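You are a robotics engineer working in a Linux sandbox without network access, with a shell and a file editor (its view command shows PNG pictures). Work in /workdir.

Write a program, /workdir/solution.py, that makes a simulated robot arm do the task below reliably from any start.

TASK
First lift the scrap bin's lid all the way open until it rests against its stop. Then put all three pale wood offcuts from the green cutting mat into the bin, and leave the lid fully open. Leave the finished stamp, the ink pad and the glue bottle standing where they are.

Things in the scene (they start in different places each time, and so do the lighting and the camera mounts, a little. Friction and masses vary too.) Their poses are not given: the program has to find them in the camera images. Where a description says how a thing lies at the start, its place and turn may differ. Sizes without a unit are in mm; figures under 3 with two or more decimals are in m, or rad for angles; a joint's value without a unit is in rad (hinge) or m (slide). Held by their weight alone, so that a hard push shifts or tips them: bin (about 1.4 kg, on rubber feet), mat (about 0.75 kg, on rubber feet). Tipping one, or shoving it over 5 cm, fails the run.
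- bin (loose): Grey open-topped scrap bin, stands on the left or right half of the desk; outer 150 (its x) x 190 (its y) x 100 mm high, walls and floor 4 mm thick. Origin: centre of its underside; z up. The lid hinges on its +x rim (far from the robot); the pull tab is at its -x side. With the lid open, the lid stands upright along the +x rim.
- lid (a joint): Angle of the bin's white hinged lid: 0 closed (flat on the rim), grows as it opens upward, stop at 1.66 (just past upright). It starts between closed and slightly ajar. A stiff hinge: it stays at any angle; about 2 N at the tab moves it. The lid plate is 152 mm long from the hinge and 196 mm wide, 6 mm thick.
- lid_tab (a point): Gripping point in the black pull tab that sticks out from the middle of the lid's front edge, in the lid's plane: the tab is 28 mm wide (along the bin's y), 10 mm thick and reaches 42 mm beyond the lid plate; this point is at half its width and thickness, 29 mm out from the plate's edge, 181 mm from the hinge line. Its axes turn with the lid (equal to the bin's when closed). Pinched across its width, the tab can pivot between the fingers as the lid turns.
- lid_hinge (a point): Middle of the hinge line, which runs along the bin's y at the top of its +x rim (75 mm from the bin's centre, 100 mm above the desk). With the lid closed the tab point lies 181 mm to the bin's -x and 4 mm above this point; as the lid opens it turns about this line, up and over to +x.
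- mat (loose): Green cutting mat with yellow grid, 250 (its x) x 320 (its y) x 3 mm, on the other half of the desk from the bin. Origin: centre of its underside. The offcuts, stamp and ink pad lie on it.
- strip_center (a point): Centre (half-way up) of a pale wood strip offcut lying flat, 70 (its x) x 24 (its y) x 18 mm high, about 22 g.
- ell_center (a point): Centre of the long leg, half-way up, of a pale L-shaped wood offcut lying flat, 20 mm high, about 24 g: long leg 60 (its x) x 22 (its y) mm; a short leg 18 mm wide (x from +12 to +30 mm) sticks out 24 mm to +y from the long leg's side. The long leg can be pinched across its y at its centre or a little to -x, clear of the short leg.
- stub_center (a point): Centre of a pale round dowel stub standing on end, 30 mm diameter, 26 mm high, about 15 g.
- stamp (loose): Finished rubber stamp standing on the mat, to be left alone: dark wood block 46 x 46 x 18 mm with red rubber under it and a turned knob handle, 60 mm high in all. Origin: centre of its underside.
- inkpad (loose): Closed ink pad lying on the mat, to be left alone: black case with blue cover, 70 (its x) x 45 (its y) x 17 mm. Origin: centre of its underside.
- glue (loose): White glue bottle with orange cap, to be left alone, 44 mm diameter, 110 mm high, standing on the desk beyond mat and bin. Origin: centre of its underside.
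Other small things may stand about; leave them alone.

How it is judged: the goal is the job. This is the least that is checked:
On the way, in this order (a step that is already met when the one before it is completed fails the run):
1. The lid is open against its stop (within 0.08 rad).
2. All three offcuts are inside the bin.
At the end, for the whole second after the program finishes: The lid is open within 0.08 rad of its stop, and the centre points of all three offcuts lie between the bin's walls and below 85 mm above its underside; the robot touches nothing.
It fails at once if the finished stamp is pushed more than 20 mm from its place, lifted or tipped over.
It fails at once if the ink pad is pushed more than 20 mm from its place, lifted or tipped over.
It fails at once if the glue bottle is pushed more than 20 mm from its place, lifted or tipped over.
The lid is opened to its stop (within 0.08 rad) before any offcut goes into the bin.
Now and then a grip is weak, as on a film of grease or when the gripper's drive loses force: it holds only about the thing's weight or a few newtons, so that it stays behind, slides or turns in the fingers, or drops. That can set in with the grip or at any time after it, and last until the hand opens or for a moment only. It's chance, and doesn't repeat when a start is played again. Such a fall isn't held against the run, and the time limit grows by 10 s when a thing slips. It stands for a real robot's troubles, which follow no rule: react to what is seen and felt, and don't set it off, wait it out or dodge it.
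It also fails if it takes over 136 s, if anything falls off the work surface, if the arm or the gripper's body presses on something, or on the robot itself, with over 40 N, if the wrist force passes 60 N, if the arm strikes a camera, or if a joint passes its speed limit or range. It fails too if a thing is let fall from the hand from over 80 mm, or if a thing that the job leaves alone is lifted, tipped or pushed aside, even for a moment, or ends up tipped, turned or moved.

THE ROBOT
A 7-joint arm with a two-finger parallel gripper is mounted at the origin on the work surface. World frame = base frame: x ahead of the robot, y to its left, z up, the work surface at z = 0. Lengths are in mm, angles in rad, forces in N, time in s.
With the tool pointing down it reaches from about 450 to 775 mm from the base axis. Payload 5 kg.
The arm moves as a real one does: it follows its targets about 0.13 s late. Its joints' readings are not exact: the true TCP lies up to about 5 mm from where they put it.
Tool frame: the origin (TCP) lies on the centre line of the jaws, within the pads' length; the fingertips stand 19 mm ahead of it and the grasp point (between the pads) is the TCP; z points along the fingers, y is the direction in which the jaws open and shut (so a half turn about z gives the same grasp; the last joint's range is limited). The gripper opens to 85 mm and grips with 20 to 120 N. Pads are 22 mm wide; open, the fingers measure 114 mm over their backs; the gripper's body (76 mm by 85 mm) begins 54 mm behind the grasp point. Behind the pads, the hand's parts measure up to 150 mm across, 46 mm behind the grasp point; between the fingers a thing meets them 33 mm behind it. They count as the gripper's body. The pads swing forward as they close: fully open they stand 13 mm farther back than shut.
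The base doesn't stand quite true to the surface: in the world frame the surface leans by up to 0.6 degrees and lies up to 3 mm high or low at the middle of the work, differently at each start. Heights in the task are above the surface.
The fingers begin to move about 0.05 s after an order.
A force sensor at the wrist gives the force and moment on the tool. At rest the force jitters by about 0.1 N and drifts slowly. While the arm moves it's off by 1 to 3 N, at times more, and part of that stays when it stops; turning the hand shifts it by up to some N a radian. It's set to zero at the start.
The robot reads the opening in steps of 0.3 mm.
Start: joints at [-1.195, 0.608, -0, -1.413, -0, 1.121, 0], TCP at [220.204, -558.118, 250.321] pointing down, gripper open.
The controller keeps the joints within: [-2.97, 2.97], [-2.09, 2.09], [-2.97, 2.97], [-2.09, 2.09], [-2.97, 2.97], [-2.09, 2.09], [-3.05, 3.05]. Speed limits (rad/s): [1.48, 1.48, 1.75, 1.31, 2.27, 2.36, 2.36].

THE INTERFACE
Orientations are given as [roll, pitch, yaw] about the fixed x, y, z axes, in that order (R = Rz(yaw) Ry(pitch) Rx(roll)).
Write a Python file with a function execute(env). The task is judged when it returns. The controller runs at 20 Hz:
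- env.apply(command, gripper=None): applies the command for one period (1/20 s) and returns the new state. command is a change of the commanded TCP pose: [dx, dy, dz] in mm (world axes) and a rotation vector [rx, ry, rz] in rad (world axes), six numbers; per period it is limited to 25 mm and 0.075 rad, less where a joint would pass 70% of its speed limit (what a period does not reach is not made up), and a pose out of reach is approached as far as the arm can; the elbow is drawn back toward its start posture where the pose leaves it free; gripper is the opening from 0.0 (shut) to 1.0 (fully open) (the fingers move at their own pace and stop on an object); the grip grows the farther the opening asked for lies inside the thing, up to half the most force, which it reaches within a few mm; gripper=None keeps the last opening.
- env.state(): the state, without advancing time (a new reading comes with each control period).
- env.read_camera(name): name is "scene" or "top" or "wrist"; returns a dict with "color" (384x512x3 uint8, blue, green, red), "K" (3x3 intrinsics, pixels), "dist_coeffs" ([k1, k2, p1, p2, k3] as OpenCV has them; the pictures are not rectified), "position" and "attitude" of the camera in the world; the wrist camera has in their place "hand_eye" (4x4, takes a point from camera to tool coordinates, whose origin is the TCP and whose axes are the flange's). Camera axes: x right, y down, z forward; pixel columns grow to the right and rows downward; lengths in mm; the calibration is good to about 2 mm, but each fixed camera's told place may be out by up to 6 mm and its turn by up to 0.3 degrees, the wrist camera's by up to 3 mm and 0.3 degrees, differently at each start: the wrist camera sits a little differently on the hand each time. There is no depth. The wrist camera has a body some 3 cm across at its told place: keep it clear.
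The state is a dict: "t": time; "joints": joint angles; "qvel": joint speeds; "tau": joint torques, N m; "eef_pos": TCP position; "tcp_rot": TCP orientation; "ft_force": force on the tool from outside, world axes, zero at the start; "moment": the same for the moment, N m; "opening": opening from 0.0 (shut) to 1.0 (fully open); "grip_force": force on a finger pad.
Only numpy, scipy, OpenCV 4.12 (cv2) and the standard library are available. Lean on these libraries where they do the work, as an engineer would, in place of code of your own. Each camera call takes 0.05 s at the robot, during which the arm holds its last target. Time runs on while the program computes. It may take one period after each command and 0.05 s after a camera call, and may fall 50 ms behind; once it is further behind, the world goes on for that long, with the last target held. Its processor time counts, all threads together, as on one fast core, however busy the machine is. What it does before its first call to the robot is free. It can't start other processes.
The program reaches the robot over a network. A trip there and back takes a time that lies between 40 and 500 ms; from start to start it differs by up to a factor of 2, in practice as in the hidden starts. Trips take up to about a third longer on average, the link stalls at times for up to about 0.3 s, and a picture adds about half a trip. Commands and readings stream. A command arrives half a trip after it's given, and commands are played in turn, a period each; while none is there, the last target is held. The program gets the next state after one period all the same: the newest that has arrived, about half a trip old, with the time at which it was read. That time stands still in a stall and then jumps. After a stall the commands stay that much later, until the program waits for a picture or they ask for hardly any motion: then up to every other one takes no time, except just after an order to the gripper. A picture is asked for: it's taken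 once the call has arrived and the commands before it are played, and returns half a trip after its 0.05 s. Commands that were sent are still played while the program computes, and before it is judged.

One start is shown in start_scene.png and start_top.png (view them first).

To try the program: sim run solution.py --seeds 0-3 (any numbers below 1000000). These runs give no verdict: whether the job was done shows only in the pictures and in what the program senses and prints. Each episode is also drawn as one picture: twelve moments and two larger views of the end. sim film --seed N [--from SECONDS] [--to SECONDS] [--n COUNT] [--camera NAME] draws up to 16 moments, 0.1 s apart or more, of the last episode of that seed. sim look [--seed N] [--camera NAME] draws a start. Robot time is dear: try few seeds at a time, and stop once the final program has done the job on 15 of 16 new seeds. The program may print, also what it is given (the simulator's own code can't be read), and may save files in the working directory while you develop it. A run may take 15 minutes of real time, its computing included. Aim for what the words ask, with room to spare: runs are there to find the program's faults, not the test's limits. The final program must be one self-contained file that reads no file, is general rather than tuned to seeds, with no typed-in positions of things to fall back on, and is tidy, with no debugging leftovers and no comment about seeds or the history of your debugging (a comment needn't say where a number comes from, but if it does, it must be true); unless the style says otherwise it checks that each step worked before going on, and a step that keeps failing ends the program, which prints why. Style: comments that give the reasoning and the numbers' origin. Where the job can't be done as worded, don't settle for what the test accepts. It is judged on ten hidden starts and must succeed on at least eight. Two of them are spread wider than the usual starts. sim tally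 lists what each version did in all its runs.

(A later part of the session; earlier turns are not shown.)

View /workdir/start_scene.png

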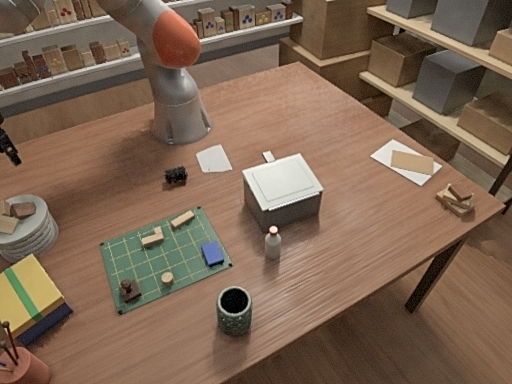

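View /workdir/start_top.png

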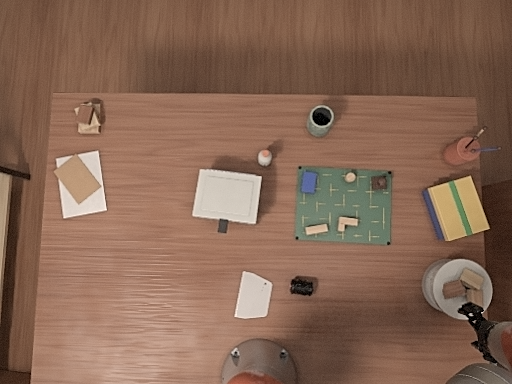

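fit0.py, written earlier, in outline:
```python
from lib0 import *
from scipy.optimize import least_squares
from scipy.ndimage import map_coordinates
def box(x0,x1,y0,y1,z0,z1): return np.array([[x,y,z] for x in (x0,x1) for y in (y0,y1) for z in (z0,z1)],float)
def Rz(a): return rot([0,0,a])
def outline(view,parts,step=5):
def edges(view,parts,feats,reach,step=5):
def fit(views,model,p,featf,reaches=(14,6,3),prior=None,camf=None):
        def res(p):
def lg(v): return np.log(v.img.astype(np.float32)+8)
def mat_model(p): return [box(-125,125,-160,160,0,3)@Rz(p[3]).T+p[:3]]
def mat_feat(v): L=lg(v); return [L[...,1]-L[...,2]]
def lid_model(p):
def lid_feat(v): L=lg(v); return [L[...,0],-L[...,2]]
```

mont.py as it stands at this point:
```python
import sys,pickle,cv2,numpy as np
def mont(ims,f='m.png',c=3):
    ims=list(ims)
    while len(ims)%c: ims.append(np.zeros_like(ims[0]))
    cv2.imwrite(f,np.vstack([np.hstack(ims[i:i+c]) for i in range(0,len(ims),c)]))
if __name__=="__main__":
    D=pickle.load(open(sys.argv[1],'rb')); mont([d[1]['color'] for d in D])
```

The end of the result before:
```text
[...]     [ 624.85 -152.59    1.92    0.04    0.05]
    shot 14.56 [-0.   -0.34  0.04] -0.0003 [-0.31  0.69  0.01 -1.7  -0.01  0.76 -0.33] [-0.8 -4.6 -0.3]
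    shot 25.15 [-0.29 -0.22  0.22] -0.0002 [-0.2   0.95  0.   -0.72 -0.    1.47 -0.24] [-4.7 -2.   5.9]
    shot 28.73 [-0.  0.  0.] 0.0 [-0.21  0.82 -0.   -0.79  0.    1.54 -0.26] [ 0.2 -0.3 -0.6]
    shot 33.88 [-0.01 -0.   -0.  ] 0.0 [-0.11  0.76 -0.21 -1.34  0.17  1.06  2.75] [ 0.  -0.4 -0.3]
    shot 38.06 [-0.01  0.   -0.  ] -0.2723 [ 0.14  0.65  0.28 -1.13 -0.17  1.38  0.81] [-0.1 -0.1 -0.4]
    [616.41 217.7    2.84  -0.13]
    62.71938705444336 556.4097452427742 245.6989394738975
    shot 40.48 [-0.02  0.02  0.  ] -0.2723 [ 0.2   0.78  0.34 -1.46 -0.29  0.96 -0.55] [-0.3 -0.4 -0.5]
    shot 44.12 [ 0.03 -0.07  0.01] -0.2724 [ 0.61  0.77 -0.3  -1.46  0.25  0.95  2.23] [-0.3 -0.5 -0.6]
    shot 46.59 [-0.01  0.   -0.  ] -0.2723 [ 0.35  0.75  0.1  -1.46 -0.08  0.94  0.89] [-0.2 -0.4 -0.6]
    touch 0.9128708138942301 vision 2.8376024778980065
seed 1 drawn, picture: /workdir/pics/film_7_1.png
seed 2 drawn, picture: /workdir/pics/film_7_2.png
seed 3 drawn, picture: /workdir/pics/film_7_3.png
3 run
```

```bash
cd /workdir; cat > t3.py <<'E'
from fit0 import *; import glob; from mont import mont
np.set_printoptions(precision=1,suppress=True,linewidth=150)
ims=[]
for f in sorted(glob.glob('data/b_*')):
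    D,log,M=pickle.load(open(f,'rb')); print(f); p=M['lid']
    print([(round(s['opening']*85,1),round(s['grip_force'],1)) for _,s in log[M['grip']+9:M['arc']:5]])
    f0=log[M['grip']+5][1]['ft_force']
    for c,s in log[M['arc']:M['end']:5]:
        q=(s['eef_pos']-p[:3])@Rz(p[3])-[75,0,100]; a=np.arctan2(q[2],-q[0])-4/182
        F=(s['ft_force']-f0)@Rz(p[3])@rot([0,a,0])
        print(round(a,3),round(np.hypot(q[0],q[2]),1),'out,lat,tan',F*[-1,1,1],round(s['grip_force'],1),round(s['opening']*85,1), (s['moment']@Rz(p[3]))[1].round(2))
    print([(round(s['eef_pos'][2],1),round(s['ft_force'][2],1)) for _,s in log[M['touch']+40:M['touch']+100:2]])
    ims+=[d[1]['color'] for d in D[5:12]]+[D[12][1]['color']]
mont(ims[:16],c=4)
E
python3 t3.py | sed 's/np.float64//g'
```

View /workdir/m.png

```text
data/b_552_228.pkl
[(37.2, 0.0), (31.9, 0.0), (30.2, 0.0), (29.9, 0.0), (29.0, 1.2), (29.0, 1.2), (28.1, 2.2), (28.1, 2.2), (27.8, 9.5), (27.8, 9.5), (27.5, 22.0), (27.5, 22.1), (27.2, 34.7), (27.2, 34.7), (27.2, 34.7), (27.2, 34.7)]
0.178 182.1 out,lat,tan [ 0.8 -4.4  0.4] 34.7 27.2 0.12
0.178 182.1 out,lat,tan [ 0.7 -4.3  0.4] 34.7 27.2 0.09
0.178 182.2 out,lat,tan [ 0.4 -3.5 -1.4] 34.6 27.2 0.11
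0.186 182.1 out,lat,tan [-0.2 -3.2 -2.2] 34.6 27.2 0.12
0.203 182.1 out,lat,tan [-1.3 -2.4 -3.4] 34.6 27.2 0.21
0.233 182.1 out,lat,tan [-2.4 -2.7 -4.3] 34.6 27.2 0.18
0.271 182.1 out,lat,tan [-3.  -2.4 -4.1] 34.6 27.2 0.15
0.32 182.1 out,lat,tan [-2.6 -2.7 -4.6] 34.6 27.2 0.23
0.345 182.1 out,lat,tan [-2.8 -3.  -4.6] 34.6 27.2 0.22
0.421 182.1 out,lat,tan [-3.1 -2.9 -5.1] 34.6 27.2 0.19
0.481 182.0 out,lat,tan [-3.2 -2.3 -4.8] 34.6 27.2 0.38
0.552 182.0 out,lat,tan [-2.3 -3.1 -4.8] 34.7 27.2 0.46
0.633 182.0 out,lat,tan [-2.3 -2.9 -4.5] 34.8 27.2 0.58
0.712 182.0 out,lat,tan [-2.4 -2.8 -3.7] 35.0 27.2 0.77
0.799 182.0 out,lat,tan [-0.7 -3.  -4.3] 35.2 27.2 1.01
0.883 182.0 out,lat,tan [-1.1 -3.5 -3.7] 35.4 27.2 1.09
0.966 182.0 out,lat,tan [-0.3 -2.9 -4.3] 35.7 27.2 1.27
1.051 182.0 out,lat,tan [ 1.9 -2.9 -4.8] 35.9 27.2 1.47
1.137 182.0 out,lat,tan [-0.1 -3.2 -4.6] 35.9 27.2 1.45
1.216 181.9 out,lat,tan [ 0.6 -3.3 -4.2] 36.0 27.2 1.49
1.283 181.9 out,lat,tan [-0.1 -2.4 -5. ] 36.0 27.2 1.46
1.36 181.9 out,lat,tan [-0.5 -2.2 -3.6] 36.2 27.2 1.26
1.419 181.9 out,lat,tan [ 0.8 -2.5 -4.2] 36.5 27.2 1.34
1.475 182.1 out,lat,tan [ 4.7 -1.8 -4.4] 37.0 27.2 1.54
1.518 182.2 out,lat,tan [ 7.2 -1.8 -4.3] 37.3 27.2 1.52
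1.554 182.3 out,lat,tan [ 7.3 -1.6 -3.9] 37.5 27.2 1.24
1.578 182.3 out,lat,tan [ 8.4 -1.9 -3.8] 37.8 27.2 1.32
1.594 182.4 out,lat,tan [ 9.8 -1.7 -4.2] 37.9 27.2 1.27
1.6 182.4 out,lat,tan [ 9.3 -2.  -3.8] 37.9 27.2 1.26
1.609 182.4 out,lat,tan [10.5 -1.4 -4.3] 38.0 27.2 1.45
1.618 182.4 out,lat,tan [10.  -1.7 -3.8] 38.0 27.2 1.24
1.627 182.4 out,lat,tan [10.4 -1.7 -4.6] 38.1 27.2 1.4
1.637 182.5 out,lat,tan [11.  -1.4 -4.5] 38.2 27.2 1.35
1.645 182.5 out,lat,tan [10.7 -1.5 -4. ] 38.2 27.2 1.11
1.655 182.5 out,lat,tan [11.6 -1.  -4.9] 38.4 27.2 1.31
1.663 182.5 out,lat,tan [11.4 -1.2 -4.4] 38.4 27.2 1.16
1.673 182.5 out,lat,tan [12.5 -1.3 -4.8] 38.5 27.2 1.26
1.683 182.5 out,lat,tan [12.4 -0.7 -4. ] 38.6 27.2 1.21
1.689 182.6 out,lat,tan [12.5 -1.  -4.4] 38.7 27.2 1.19
1.689 182.6 out,lat,tan [12.4 -1.2 -4.3] 38.7 27.2 1.21
1.689 182.6 out,lat,tan [12.3 -1.2 -4.3] 38.7 27.2 1.2
1.689 182.6 out,lat,tan [12.3 -1.1 -4.4] 38.7 27.2 1.19
1.688 182.6 out,lat,tan [11.4 -0.5 -1.2] 38.6 27.2 0.68
1.68 182.6 out,lat,tan [ 9.7 -0.6  0.1] 38.4 27.2 0.21
1.672 182.5 out,lat,tan [ 8.  -0.3  0.9] 38.2 27.2 -0.29
1.667 182.5 out,lat,tan [ 7.1 -0.8  1.7] 38.1 27.2 -0.59
[((24.8), (0.3)), ((24.5), (-0.1)), ((24.2), (-0.1)), ((23.9), (-0.2)), ((23.6), (0.1)), ((23.3), (4.2)), ((23.2), (12.6)), ((23.1), (20.4)), ((23.0), (29.7)), ((23.0), (36.4)), ((24.2), (-1.6)), ((32.1), (-1.8)), ((46.6), (-0.1)), ((62.8), (1.1)), ((74.5), (2.3)), ((80.1), (0.7)), ((81.6), (0.3))]
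data/b_584_-100.pkl
[(32.5, 0.9), (31.9, 1.9), (30.2, 2.3), (30.2, 2.2), (29.0, 2.4), (29.0, 2.4), (28.1, 2.5), (28.1, 2.5), (27.8, 10.4), (27.8, 10.4), (27.5, 21.8), (27.5, 21.8), (27.2, 33.9), (27.2, 33.9), (27.2, 33.9), (27.2, 33.9)]
0.189 182.1 out,lat,tan [ 1.2 -4.6  0.9] 33.9 27.2 0.18
0.189 182.1 out,lat,tan [ 1.3 -4.5  0.9] 33.9 27.2 0.19
0.19 182.1 out,lat,tan [ 0.4 -4.4 -1.5] 33.8 27.2 0.12
0.197 182.1 out,lat,tan [ 0.  -3.9 -2.1] 33.8 27.2 0.16
0.212 182.1 out,lat,tan [-0.4 -4.2 -3.3] 33.7 27.2 0.29
0.242 182.2 out,lat,tan [-0.8 -4.2 -3.7] 33.8 27.2 0.38
0.281 182.2 out,lat,tan [-0.3 -3.6 -4.6] 33.8 27.2 0.45
0.322 182.2 out,lat,tan [-0.1 -3.6 -4.2] 33.8 27.2 0.43
0.375 182.2 out,lat,tan [-0.4 -4.2 -4.2] 33.9 27.2 0.49
0.442 182.2 out,lat,tan [-0.3 -3.9 -4.1] 34.0 27.2 0.58
0.511 182.2 out,lat,tan [-0.5 -3.8 -3.8] 34.1 27.2 0.67
0.588 182.2 out,lat,tan [-0.  -3.8 -4.4] 34.3 27.2 0.86
0.662 182.1 out,lat,tan [ 0.4 -3.8 -4.1] 34.5 27.2 0.99
0.741 182.1 out,lat,tan [-1.  -3.7 -4.9] 34.6 27.2 0.9
0.829 182.1 out,lat,tan [ 0.2 -2.8 -4.6] 34.8 27.2 1.0
0.917 182.1 out,lat,tan [ 0.1 -3.  -3.5] 34.9 27.2 1.16
1.002 182.0 out,lat,tan [-0.  -2.9 -4.2] 34.9 27.2 1.1
1.086 182.0 out,lat,tan [ 1.3 -2.7 -4.3] 35.2 27.2 1.34
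1.164 182.1 out,lat,tan [ 3.1 -2.5 -4. ] 35.5 27.2 1.52
1.241 182.1 out,lat,tan [ 5.1 -2.9 -4.3] 35.9 27.2 1.58
1.316 182.2 out,lat,tan [ 6.2 -3.6 -4.7] 36.4 27.2 1.66
1.383 182.2 out,lat,tan [ 6.3 -4.4 -4.1] 36.8 27.2 1.5
1.438 182.3 out,lat,tan [ 8.2 -4.2 -5.2] 37.3 27.2 1.58
1.488 182.3 out,lat,tan [ 9.  -5.5 -5.1] 37.8 27.2 1.77
1.53 182.4 out,lat,tan [ 8.9 -5.1 -5.1] 38.0 27.2 1.55
1.563 182.4 out,lat,tan [ 9.8 -5.4 -4.7] 38.4 27.2 1.49
1.584 182.4 out,lat,tan [10.1 -6.  -4.7] 38.7 27.2 1.43
1.595 182.5 out,lat,tan [ 9.8 -5.9 -4.4] 38.7 27.2 1.26
1.602 182.5 out,lat,tan [10.2 -5.8 -4.7] 38.8 27.2 1.39
1.61 182.5 out,lat,tan [10.2 -5.5 -4.7] 38.8 27.2 1.4
1.619 182.5 out,lat,tan [10.2 -5.8 -4.3] 38.8 27.2 1.21
1.629 182.5 out,lat,tan [10.8 -5.9 -4.9] 39.0 27.2 1.36
1.638 182.5 out,lat,tan [ 9.8 -5.8 -4.1] 39.0 27.2 1.21
1.646 182.5 out,lat,tan [11.2 -5.7 -5. ] 39.2 27.2 1.44
1.656 182.5 out,lat,tan [11.3 -5.4 -4.9] 39.3 27.2 1.35
1.665 182.5 out,lat,tan [11.9 -5.6 -4.7] 39.4 27.2 1.43
1.675 182.5 out,lat,tan [11.3 -5.6 -4.8] 39.5 27.2 1.31
1.684 182.6 out,lat,tan [10.3 -5.6 -4.3] 39.5 27.2 1.11
1.689 182.6 out,lat,tan [11.6 -5.9 -4.7] 39.6 27.2 1.29
1.689 182.6 out,lat,tan [11.4 -6.  -4.6] 39.6 27.2 1.29
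1.689 182.6 out,lat,tan [11.2 -5.5 -4.7] 39.6 27.2 1.29
1.689 182.6 out,lat,tan [11.3 -5.7 -4.7] 39.6 27.2 1.29
1.686 182.6 out,lat,tan [10.3 -6.5 -1.6] 39.5 27.2 0.65
1.679 182.6 out,lat,tan [ 8.3 -6.1 -0.2] 39.3 27.2 0.07
1.671 182.6 out,lat,tan [ 6.9 -6.2  1.8] 39.1 27.2 -0.56
1.667 182.6 out,lat,tan [ 6.3 -5.8  2.9] 39.0 27.2 -0.87
[((29.3), (0.2)), ((28.9), (0.0)), ((28.6), (0.1)), ((28.3), (0.4)), ((28.0), (0.5)), ((27.7), (0.5)), ((27.4), (0.6)), ((27.1), (0.5)), ((26.8), (0.8)), ((26.5), (0.6)), ((26.2), (0.4)), ((25.9), (0.6)), ((25.7), (0.9)), ((25.3), (0.9)), ((25.0), (0.8)), ((24.8), (6.9)), ((24.7), (13.3)), ((24.6), (19.5)), ((24.6), (26.3)), ((24.5), (31.6)), ((25.3), (-1.2)), ((33.4), (-2.1)), ((41.4), (-0.4)), ((62.9), (0.9)), ((75.9), (2.0)), ((81.5), (1.7)), ((83.1), (0.1))]
data/b_624_-160.pkl
[(36.1, 0.0), (31.9, 0.0), (30.2, 1.6), (30.2, 1.6), (29.0, 2.4), (29.0, 2.3), (28.1, 2.5), (28.1, 2.5), (27.8, 9.2), (27.8, 9.2), (27.5, 21.5), (27.5, 21.5), (27.2, 33.8), (27.2, 33.8), (27.2, 33.8), (27.2, 33.8)]
0.046 182.1 out,lat,tan [ 0.8 -4.5  0. ] 33.8 27.2 0.13
0.046 182.1 out,lat,tan [ 0.8 -4.6  0. ] 33.8 27.2 0.15
0.047 182.1 out,lat,tan [ 0.7 -4.6 -0.9] 33.8 27.2 0.1
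0.053 182.1 out,lat,tan [-0.5 -3.8 -2.7] 33.7 27.2 0.06
0.071 182.1 out,lat,tan [-1.8 -3.4 -4.1] 33.7 27.2 0.18
0.1 182.1 out,lat,tan [-1.8 -3.6 -5. ] 33.7 27.2 0.18
0.134 182.1 out,lat,tan [-1.5 -3.5 -5.7] 33.7 27.2 0.19
0.185 182.1 out,lat,tan [-2.4 -3.5 -5.1] 33.7 27.2 0.19
0.243 182.1 out,lat,tan [-2.2 -2.6 -5.3] 33.7 27.2 0.21
0.313 182.1 out,lat,tan [-2.7 -2.7 -5.2] 33.8 27.2 0.21
0.388 182.1 out,lat,tan [-3.  -3.1 -4.2] 33.9 27.2 0.31
0.472 182.1 out,lat,tan [-2.9 -3.7 -5.2] 34.0 27.2 0.38
0.558 182.0 out,lat,tan [-2.9 -3.3 -4.6] 34.2 27.2 0.5
0.645 182.0 out,lat,tan [-3.1 -2.8 -5.4] 34.3 27.2 0.51
0.735 182.0 out,lat,tan [-2.3 -3.3 -5.3] 34.4 27.2 0.7
0.839 182.0 out,lat,tan [-2.9 -3.2 -4.7] 34.7 27.2 0.8
0.933 182.0 out,lat,tan [-2.3 -2.9 -4.8] 34.8 27.2 1.0
1.025 181.9 out,lat,tan [-4.2 -2.1 -5.4] 34.7 27.2 0.88
1.106 181.8 out,lat,tan [-5.4 -1.9 -5.3] 34.7 27.2 0.86
1.191 181.8 out,lat,tan [-2.4 -2.4 -4.6] 35.1 27.2 1.2
1.269 181.9 out,lat,tan [-0.8 -1.6 -5. ] 35.5 27.2 1.3
1.343 181.9 out,lat,tan [ 0.2 -1.5 -4.2] 36.0 27.2 1.34
1.415 182.0 out,lat,tan [ 1.  -1.9 -3.5] 36.4 27.2 1.35
1.468 182.0 out,lat,tan [ 2.1 -1.1 -4.4] 36.8 27.2 1.42
1.516 182.0 out,lat,tan [ 3.5 -1.6 -4.2] 37.1 27.2 1.55
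1.549 182.1 out,lat,tan [ 2.8 -1.7 -4.8] 37.3 27.2 1.51
1.58 182.1 out,lat,tan [ 3.6 -1.7 -4.7] 37.5 27.2 1.57
1.595 182.1 out,lat,tan [ 3.7 -2.3 -4.3] 37.6 27.2 1.45
1.601 182.1 out,lat,tan [ 3.7 -2.1 -4.7] 37.6 27.2 1.5
1.608 182.1 out,lat,tan [ 3.8 -2.  -4.3] 37.7 27.2 1.47
1.617 182.1 out,lat,tan [ 3.4 -2.2 -4.2] 37.8 27.2 1.36
1.626 182.1 out,lat,tan [ 4.1 -1.8 -4.7] 37.8 27.2 1.42
1.635 182.1 out,lat,tan [ 3.4 -1.8 -5. ] 37.8 27.2 1.43
1.644 182.1 out,lat,tan [ 3.8 -1.8 -4.4] 37.9 27.2 1.43
1.653 182.2 out,lat,tan [ 3.8 -1.9 -3.8] 38.0 27.2 1.25
1.663 182.2 out,lat,tan [ 3.1 -2.4 -2.9] 37.9 27.2 1.15
1.672 182.2 out,lat,tan [ 4.2 -2.1 -4.2] 38.1 27.2 1.45
1.68 182.2 out,lat,tan [ 4.3 -1.9 -5.1] 38.1 27.2 1.38
1.688 182.2 out,lat,tan [ 5.4 -1.9 -5.1] 38.3 27.2 1.5
1.688 182.2 out,lat,tan [ 5.3 -1.8 -5.4] 38.3 27.2 1.53
1.688 182.2 out,lat,tan [ 5.1 -1.8 -5.3] 38.3 27.2 1.52
1.688 182.2 out,lat,tan [ 5.3 -1.8 -5.2] 38.3 27.2 1.52
1.687 182.2 out,lat,tan [ 5.1 -2.5 -5.1] 38.3 27.2 1.43
1.679 182.2 out,lat,tan [ 3.2 -3.  -2. ] 38.1 27.2 0.76
1.672 182.2 out,lat,tan [ 1.6 -3.1  1. ] 37.9 27.2 -0.02
1.666 182.2 out,lat,tan [ 0.6 -3.1  1.9] 37.7 27.2 -0.45
[((28.2), (-0.3)), ((27.9), (-0.4)), ((27.5), (-0.3)), ((27.3), (-0.5)), ((27.0), (-0.6)), ((26.6), (-0.3)), ((26.3), (0.2)), ((26.1), (-0.4)), ((25.7), (-0.5)), ((25.5), (-0.5)), ((25.1), (-0.5)), ((24.8), (-0.7)), ((24.5), (-0.5)), ((24.4), (-0.6)), ((23.9), (-0.5)), ((23.6), (-0.3)), ((23.3), (-0.6)), ((23.0), (0.7)), ((22.9), (9.4)), ((22.8), (15.3)), ((22.7), (24.3)), ((22.6), (30.7)), ((22.7), (23.9)), ((25.9), (-2.2)), ((36.7), (-1.0)), ((51.6), (-0.9)), ((65.8), (1.6)), ((77.0), (0.7)), ((80.4), (0.5))]
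```

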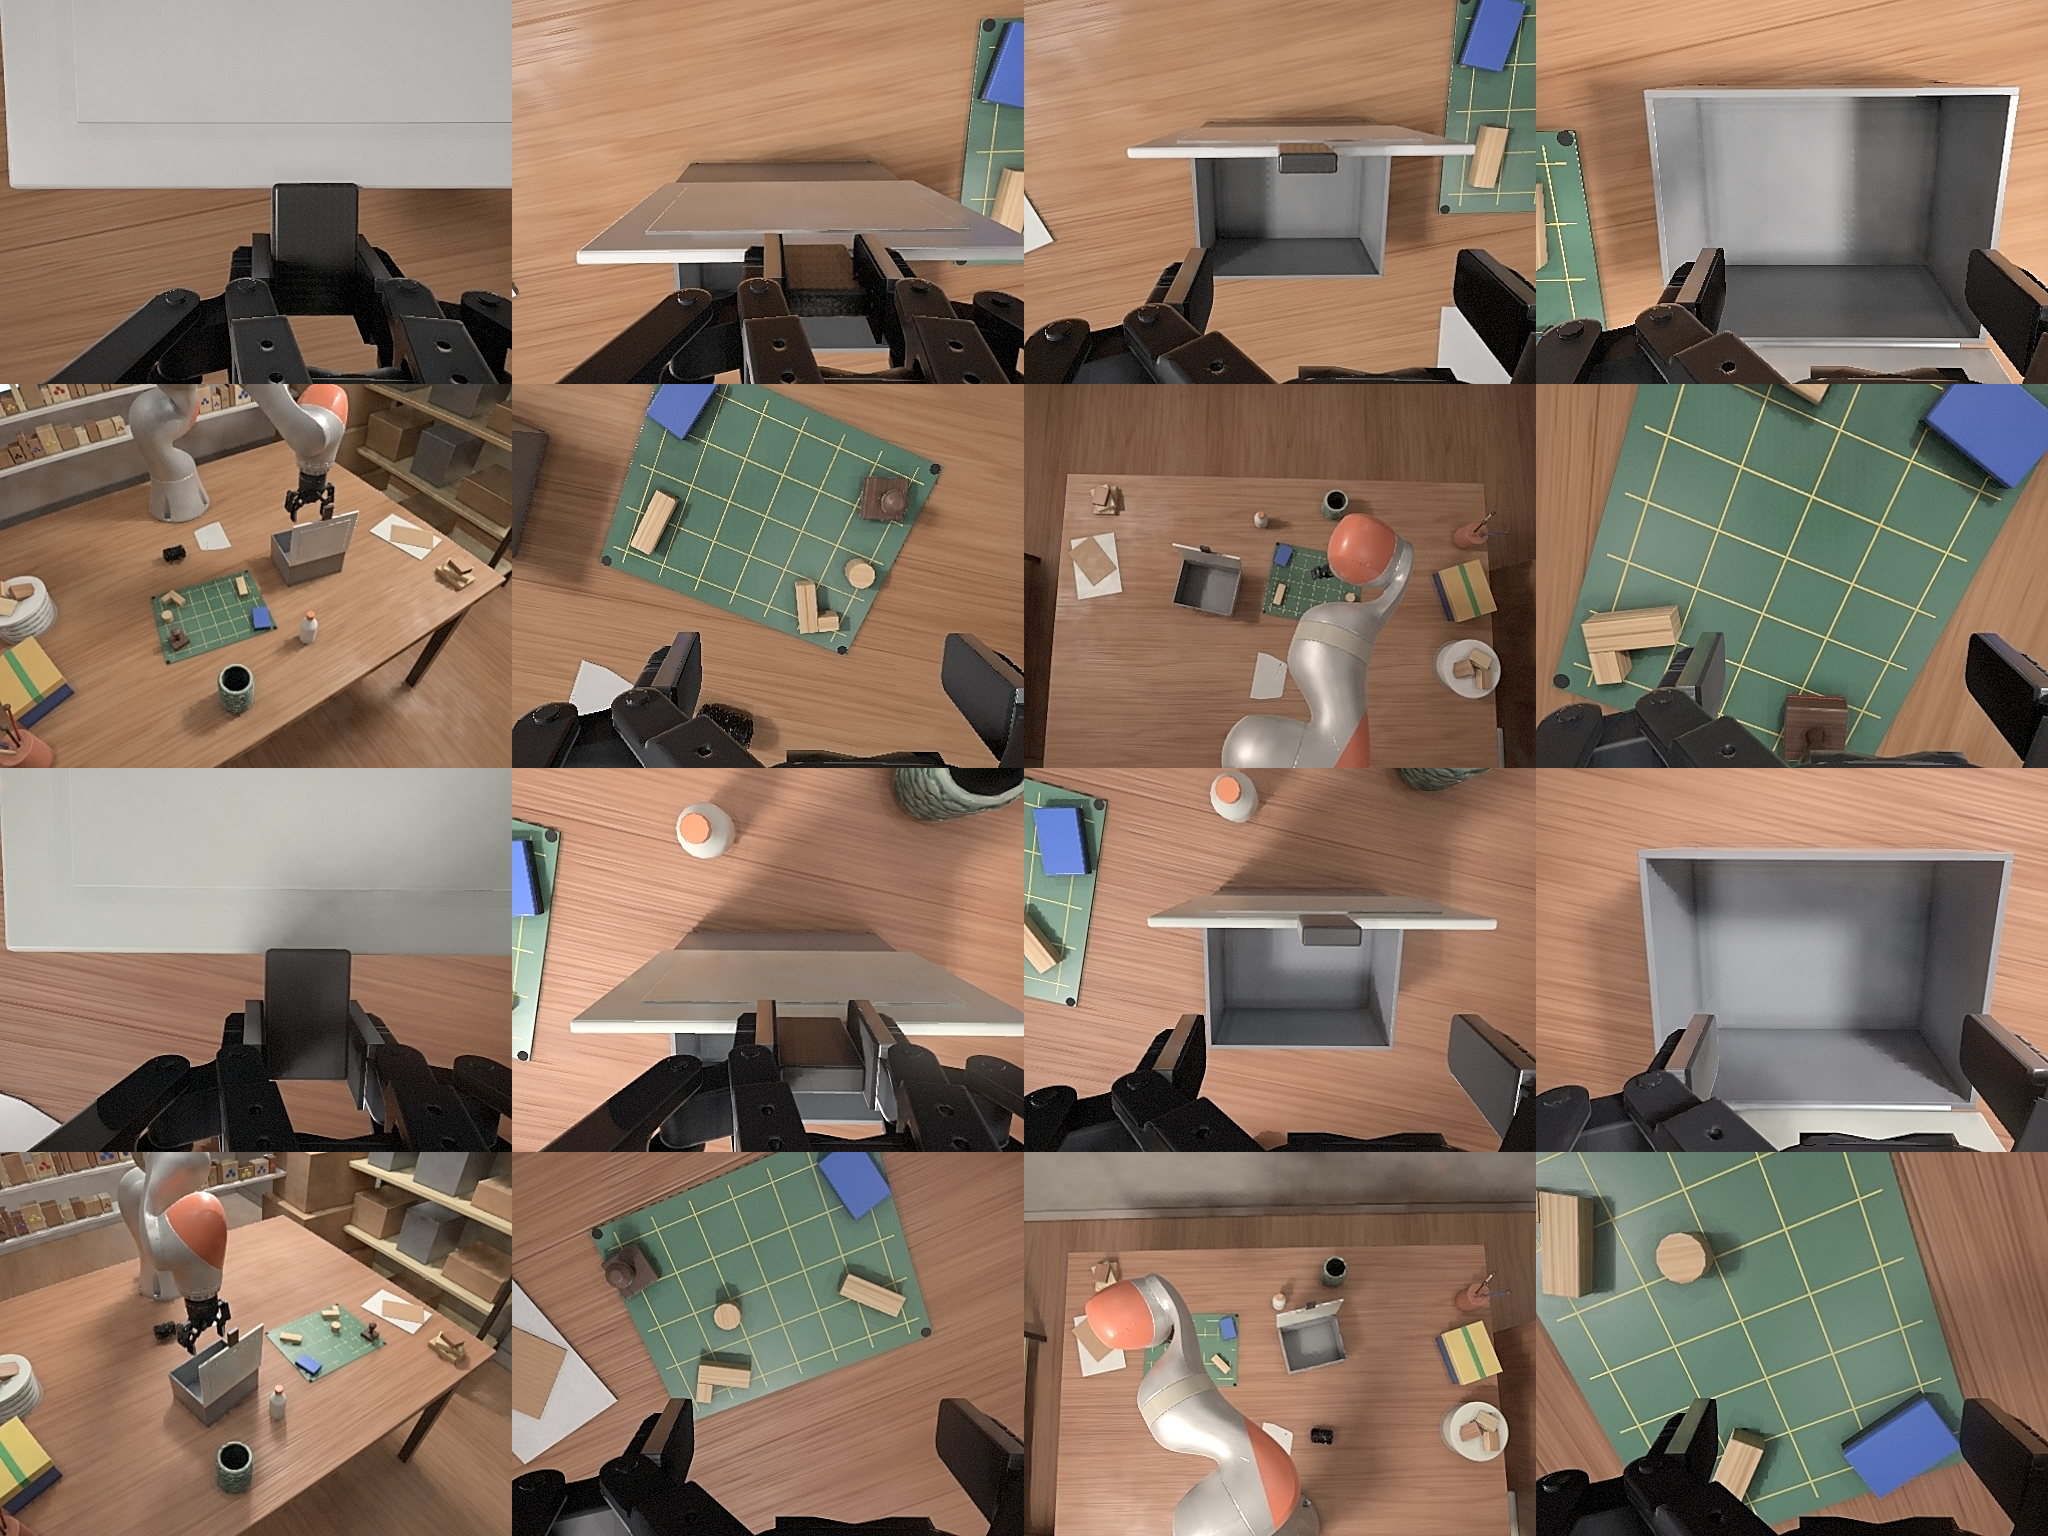

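```bash
cd /workdir; cat > t4.py <<'E'
from fit0 import *; import glob; from mont import mont
np.set_printoptions(precision=2,suppress=True,linewidth=150)
def pads(img):
    R=img[...,2].astype(np.float32); R=np.log(R+8)
    def edge(prof):
        g=prof[2:]-prof[:-2]; b=g.argmax(); w=np.clip(g-.5*g[b],0,None)*(abs(np.arange(len(g))-b)<=2); return 1+(w*np.arange(len(g))).sum()/w.sum()
    l=170+edge(R[264:284,170:210].mean(0)); r=415+edge(-R[264:284,415:455].mean(0))
    t1=232+edge(-R[232:266,int(l)-8:int(l)-3].mean(1)); t2=232+edge(-R[232:266,int(r)+6:int(r)+11].mean(1))
    return np.array([l,r,t1,t2])
ims=[]
for f in sorted(glob.glob('data/b_*')):
    D,log,M=pickle.load(open(f,'rb')); print(f); m=M['mat']
    for k in (2,3,4,7,8,10,12,13,14): print(k,pads(D[k][1]['color']))
    V=[View(D[k][1],D[k][2]) for k in (12,13,14)]; c=D[12][2]['eef_pos']
    P=[]
    for v in V:
        L=lg(v); g=np.clip((L[...,1]-L[...,0]-.1)/.4,0,1)*(v.img[...,1]>110)
        P.append(v.plan(g.astype(np.float32),m[2]+3,c[0]-50,c[1]-50,200,200,.5))
    S=cv2.matchTemplate(cv2.GaussianBlur(P[0],(0,0),1),cv2.GaussianBlur(P[1],(0,0),1)[25:-25,25:-25],cv2.TM_CCOEFF_NORMED); _,mx,_,l=cv2.minMaxLoc(S)
    d=(np.array(l)-25)*.5
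    print('cam offset (true-told), tool frame', -(np.r_[d,0]/2)@rot(D[12][2]['tcp_rot']),mx)
    ims.append((np.dstack([P[0],P[1],P[1]])*255).astype(np.uint8))
    p=M['lid']; v=View(D[7][1],D[7][2])
    q,mm,n,E=fit([v],lambda a:lid_model(np.r_[p[:4],a]),[1.66],lid_feat); print('open angle',q.round(4).tolist(),mm,n)
v=View(D[2][1],dict(tcp_rot=[0,0,0],eef_pos=np.zeros(3)))
print(v.project([[0,-42.5,6],[0,42.5,6],[11,-42.5,6],[11,42.5,6]]))
for f in sorted(glob.glob('data/a_*')):
    D=pickle.load(open(f,'rb')); print(f,np.median([pads(D[k][1]['color']) for k in range(2,10)],0))
E
python3 t4.py
```

```text
data/b_552_228.pkl
2 [188.47 430.6  248.   248.86]
3 [188.68 430.66 247.57 249.  ]
4 [188.68 430.42 247.2  248.9 ]
7 [188.71 430.8  248.   249.34]
8 [188.84 430.5  247.36 248.63]
10 [188.74 430.78 247.54 248.93]
12 [188.74 430.69 247.77 249.52]
13 [188.9  430.22 247.39 248.51]
14 [188.74 430.8  239.58 248.94]
cam offset (true-told), tool frame [ 2.3  -0.01 -0.  ] 0.7458377480506897
open angle [1.6491] 2.2153755175621317 126
data/b_584_-100.pkl
2 [181.22 424.59 246.17 246.49]
3 [181.03 424.73 246.41 246.14]
4 [181.03 424.68 246.34 246.17]
7 [181.15 424.55 246.44 246.  ]
8 [173.23 424.58 245.67 246.56]
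10 [181.23 424.62 246.39 246.47]
12 [181.12 424.59 246.46 246.46]
13 [181.17 424.45 246.46 246.39]
14 [181.2  424.73 246.3  246.63]
cam offset (true-told), tool frame [0.82 3.18 0.  ] 0.942213773727417
open angle [1.6355] 1.7649974807451718 119
data/b_624_-160.pkl
2 [186.62 431.58 244.3  243.26]
3 [186.68 431.62 256.   243.31]
4 [186.76 431.53 244.31 243.19]
7 [186.77 431.59 243.99 243.08]
8 [173.42 431.4  245.   243.39]
10 [186.9  431.53 244.   243.2 ]
12 [186.89 431.45 243.98 243.52]
13 [186.55 430.81 244.02 243.35]
14 [186.9  431.44 243.92 243.29]
cam offset (true-told), tool frame [-0.62  1.09  0.  ] 0.8498932719230652
open angle [1.6445] 0.8441881636398773 149
[[191.68 267.09]
 [433.73 267.3 ]
 [190.44 238.09]
 [437.34 238.15]]
data/a_552_228.pkl [188.67 430.6  247.97 249.07]
data/a_584_-100.pkl [181.03 424.58 246.32 246.16]
data/a_584_136.pkl [189.38 433.09 248.4  247.28]
```

```bash
cd /workdir; cat > t5.py <<'E'
from fit0 import *; import glob; from mont import mont
ims=[]
def hue(img):
    h=cv2.cvtColor(cv2.GaussianBlur(img.astype(np.float32),(0,0),1.0),cv2.COLOR_BGR2HSV)[...,0]
    return cv2.applyColorMap(np.clip((h-10)*255/40,0,255).astype(np.uint8),cv2.COLORMAP_TURBO)
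for f in sorted(glob.glob('data/a_*')):
    D=pickle.load(open(f,'rb')); ims+=[hue(D[k][1]['color']) for k in (0,3,4,5)]
for f in sorted(glob.glob('data/b_*'))[2:]:
    D=pickle.load(open(f,'rb'))[0]; ims+=[hue(D[k][1]['color']) for k in (0,10,12)]+[D[10][1]['color']]
mont(ims,c=4)
E
python3 t5.py
```

View /workdir/m.png

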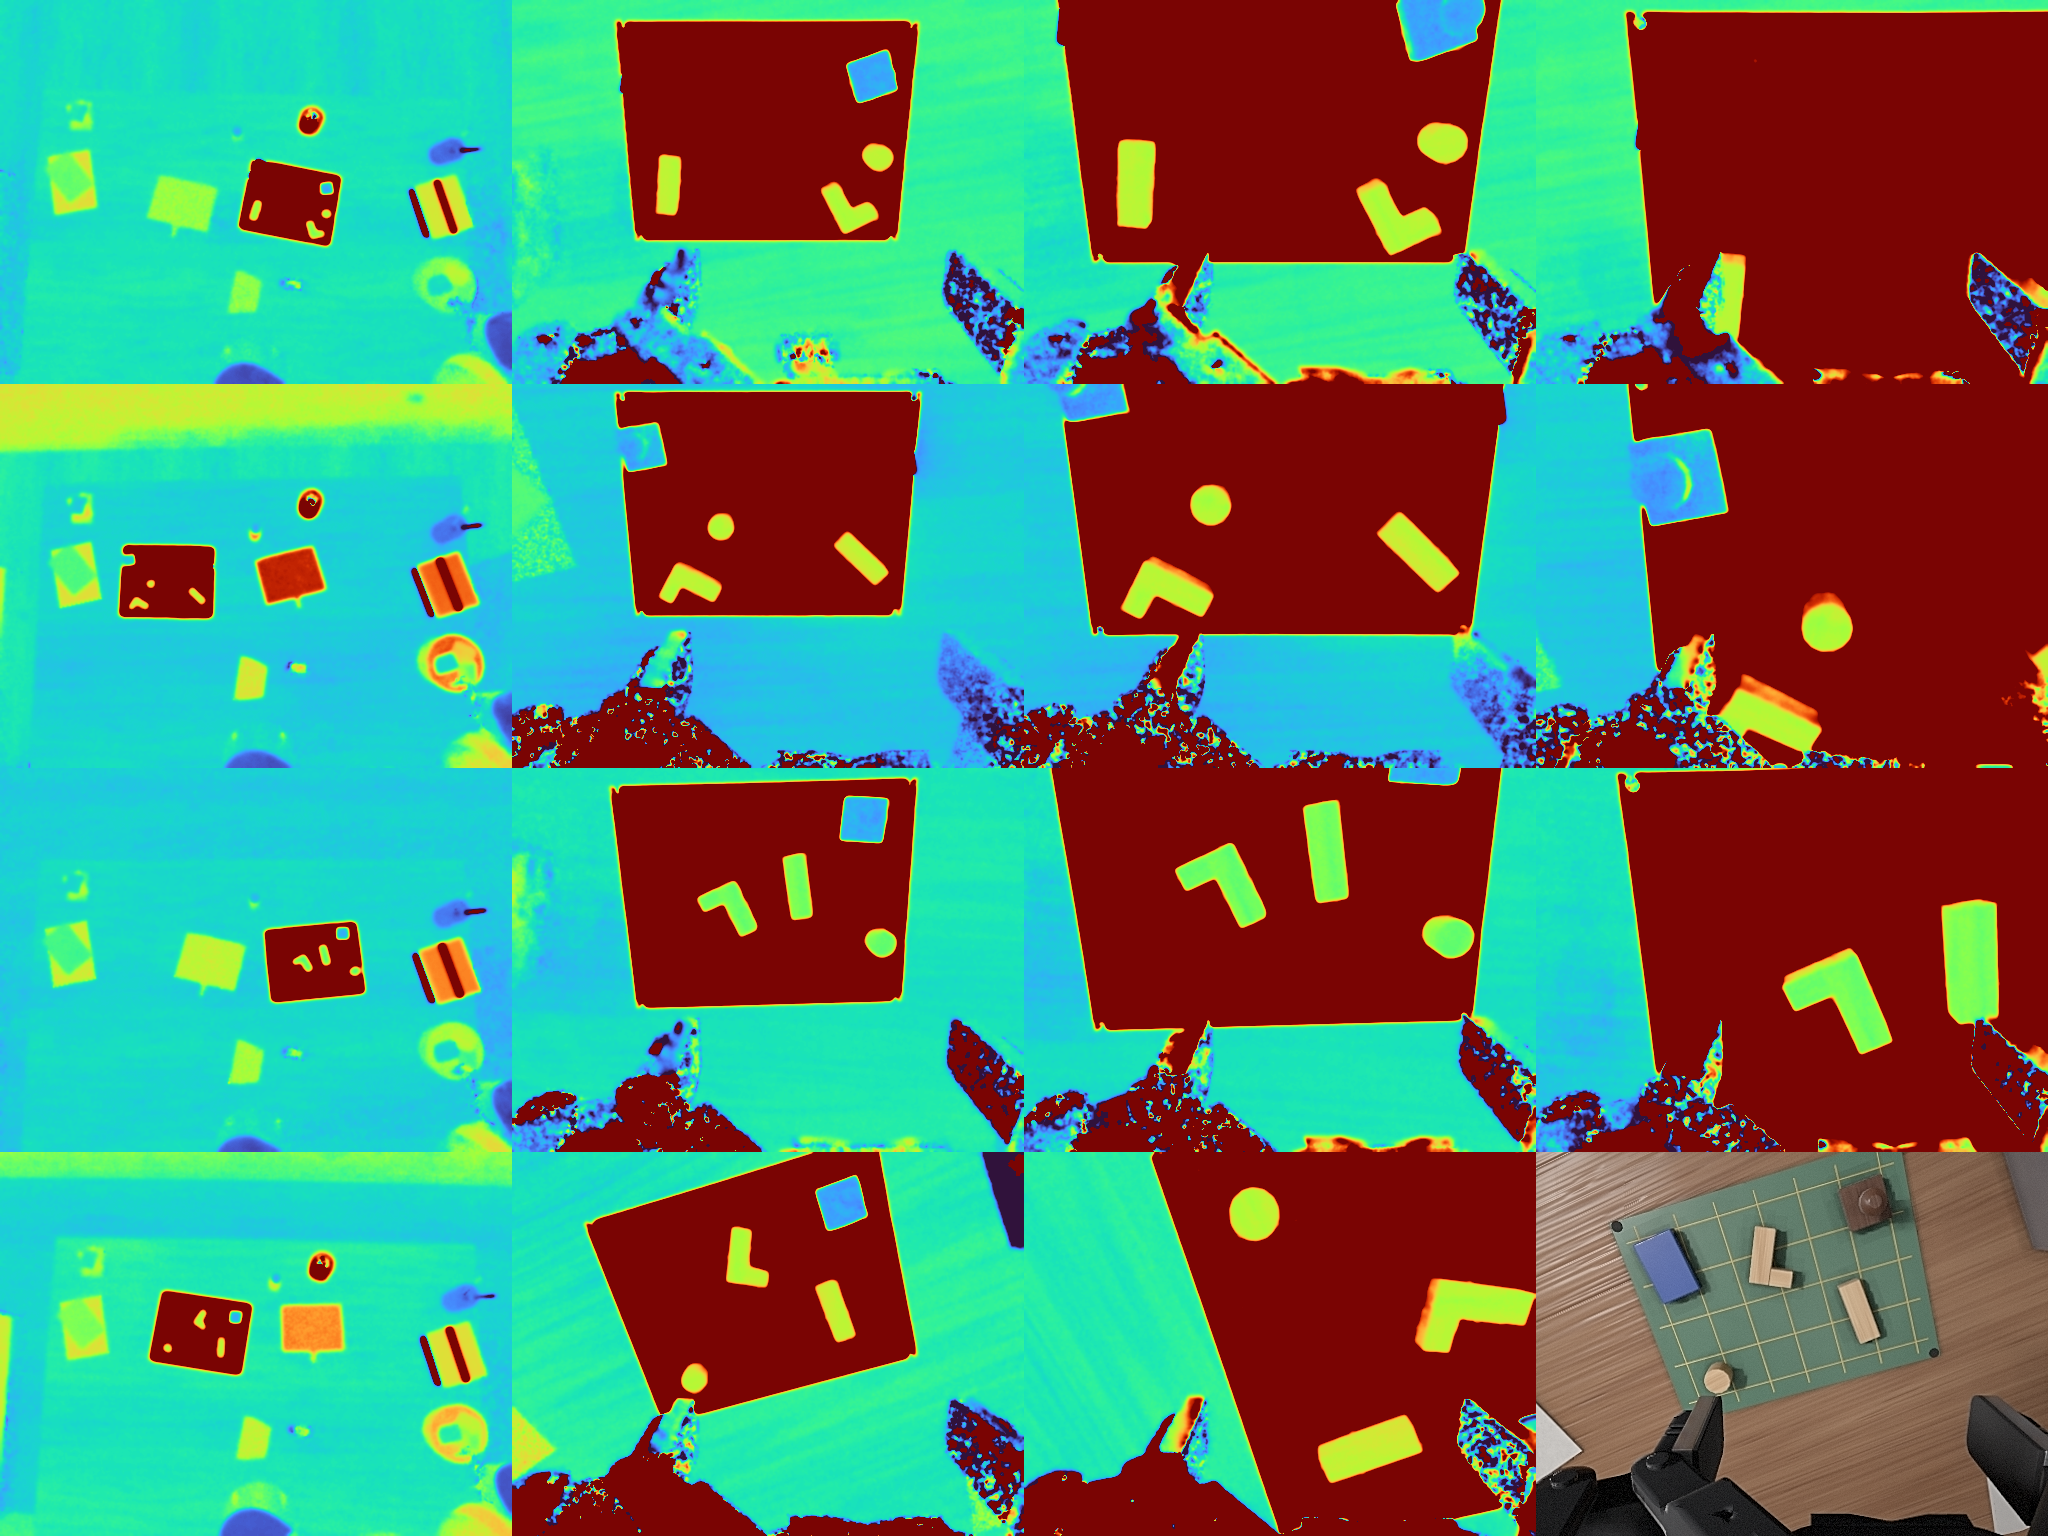

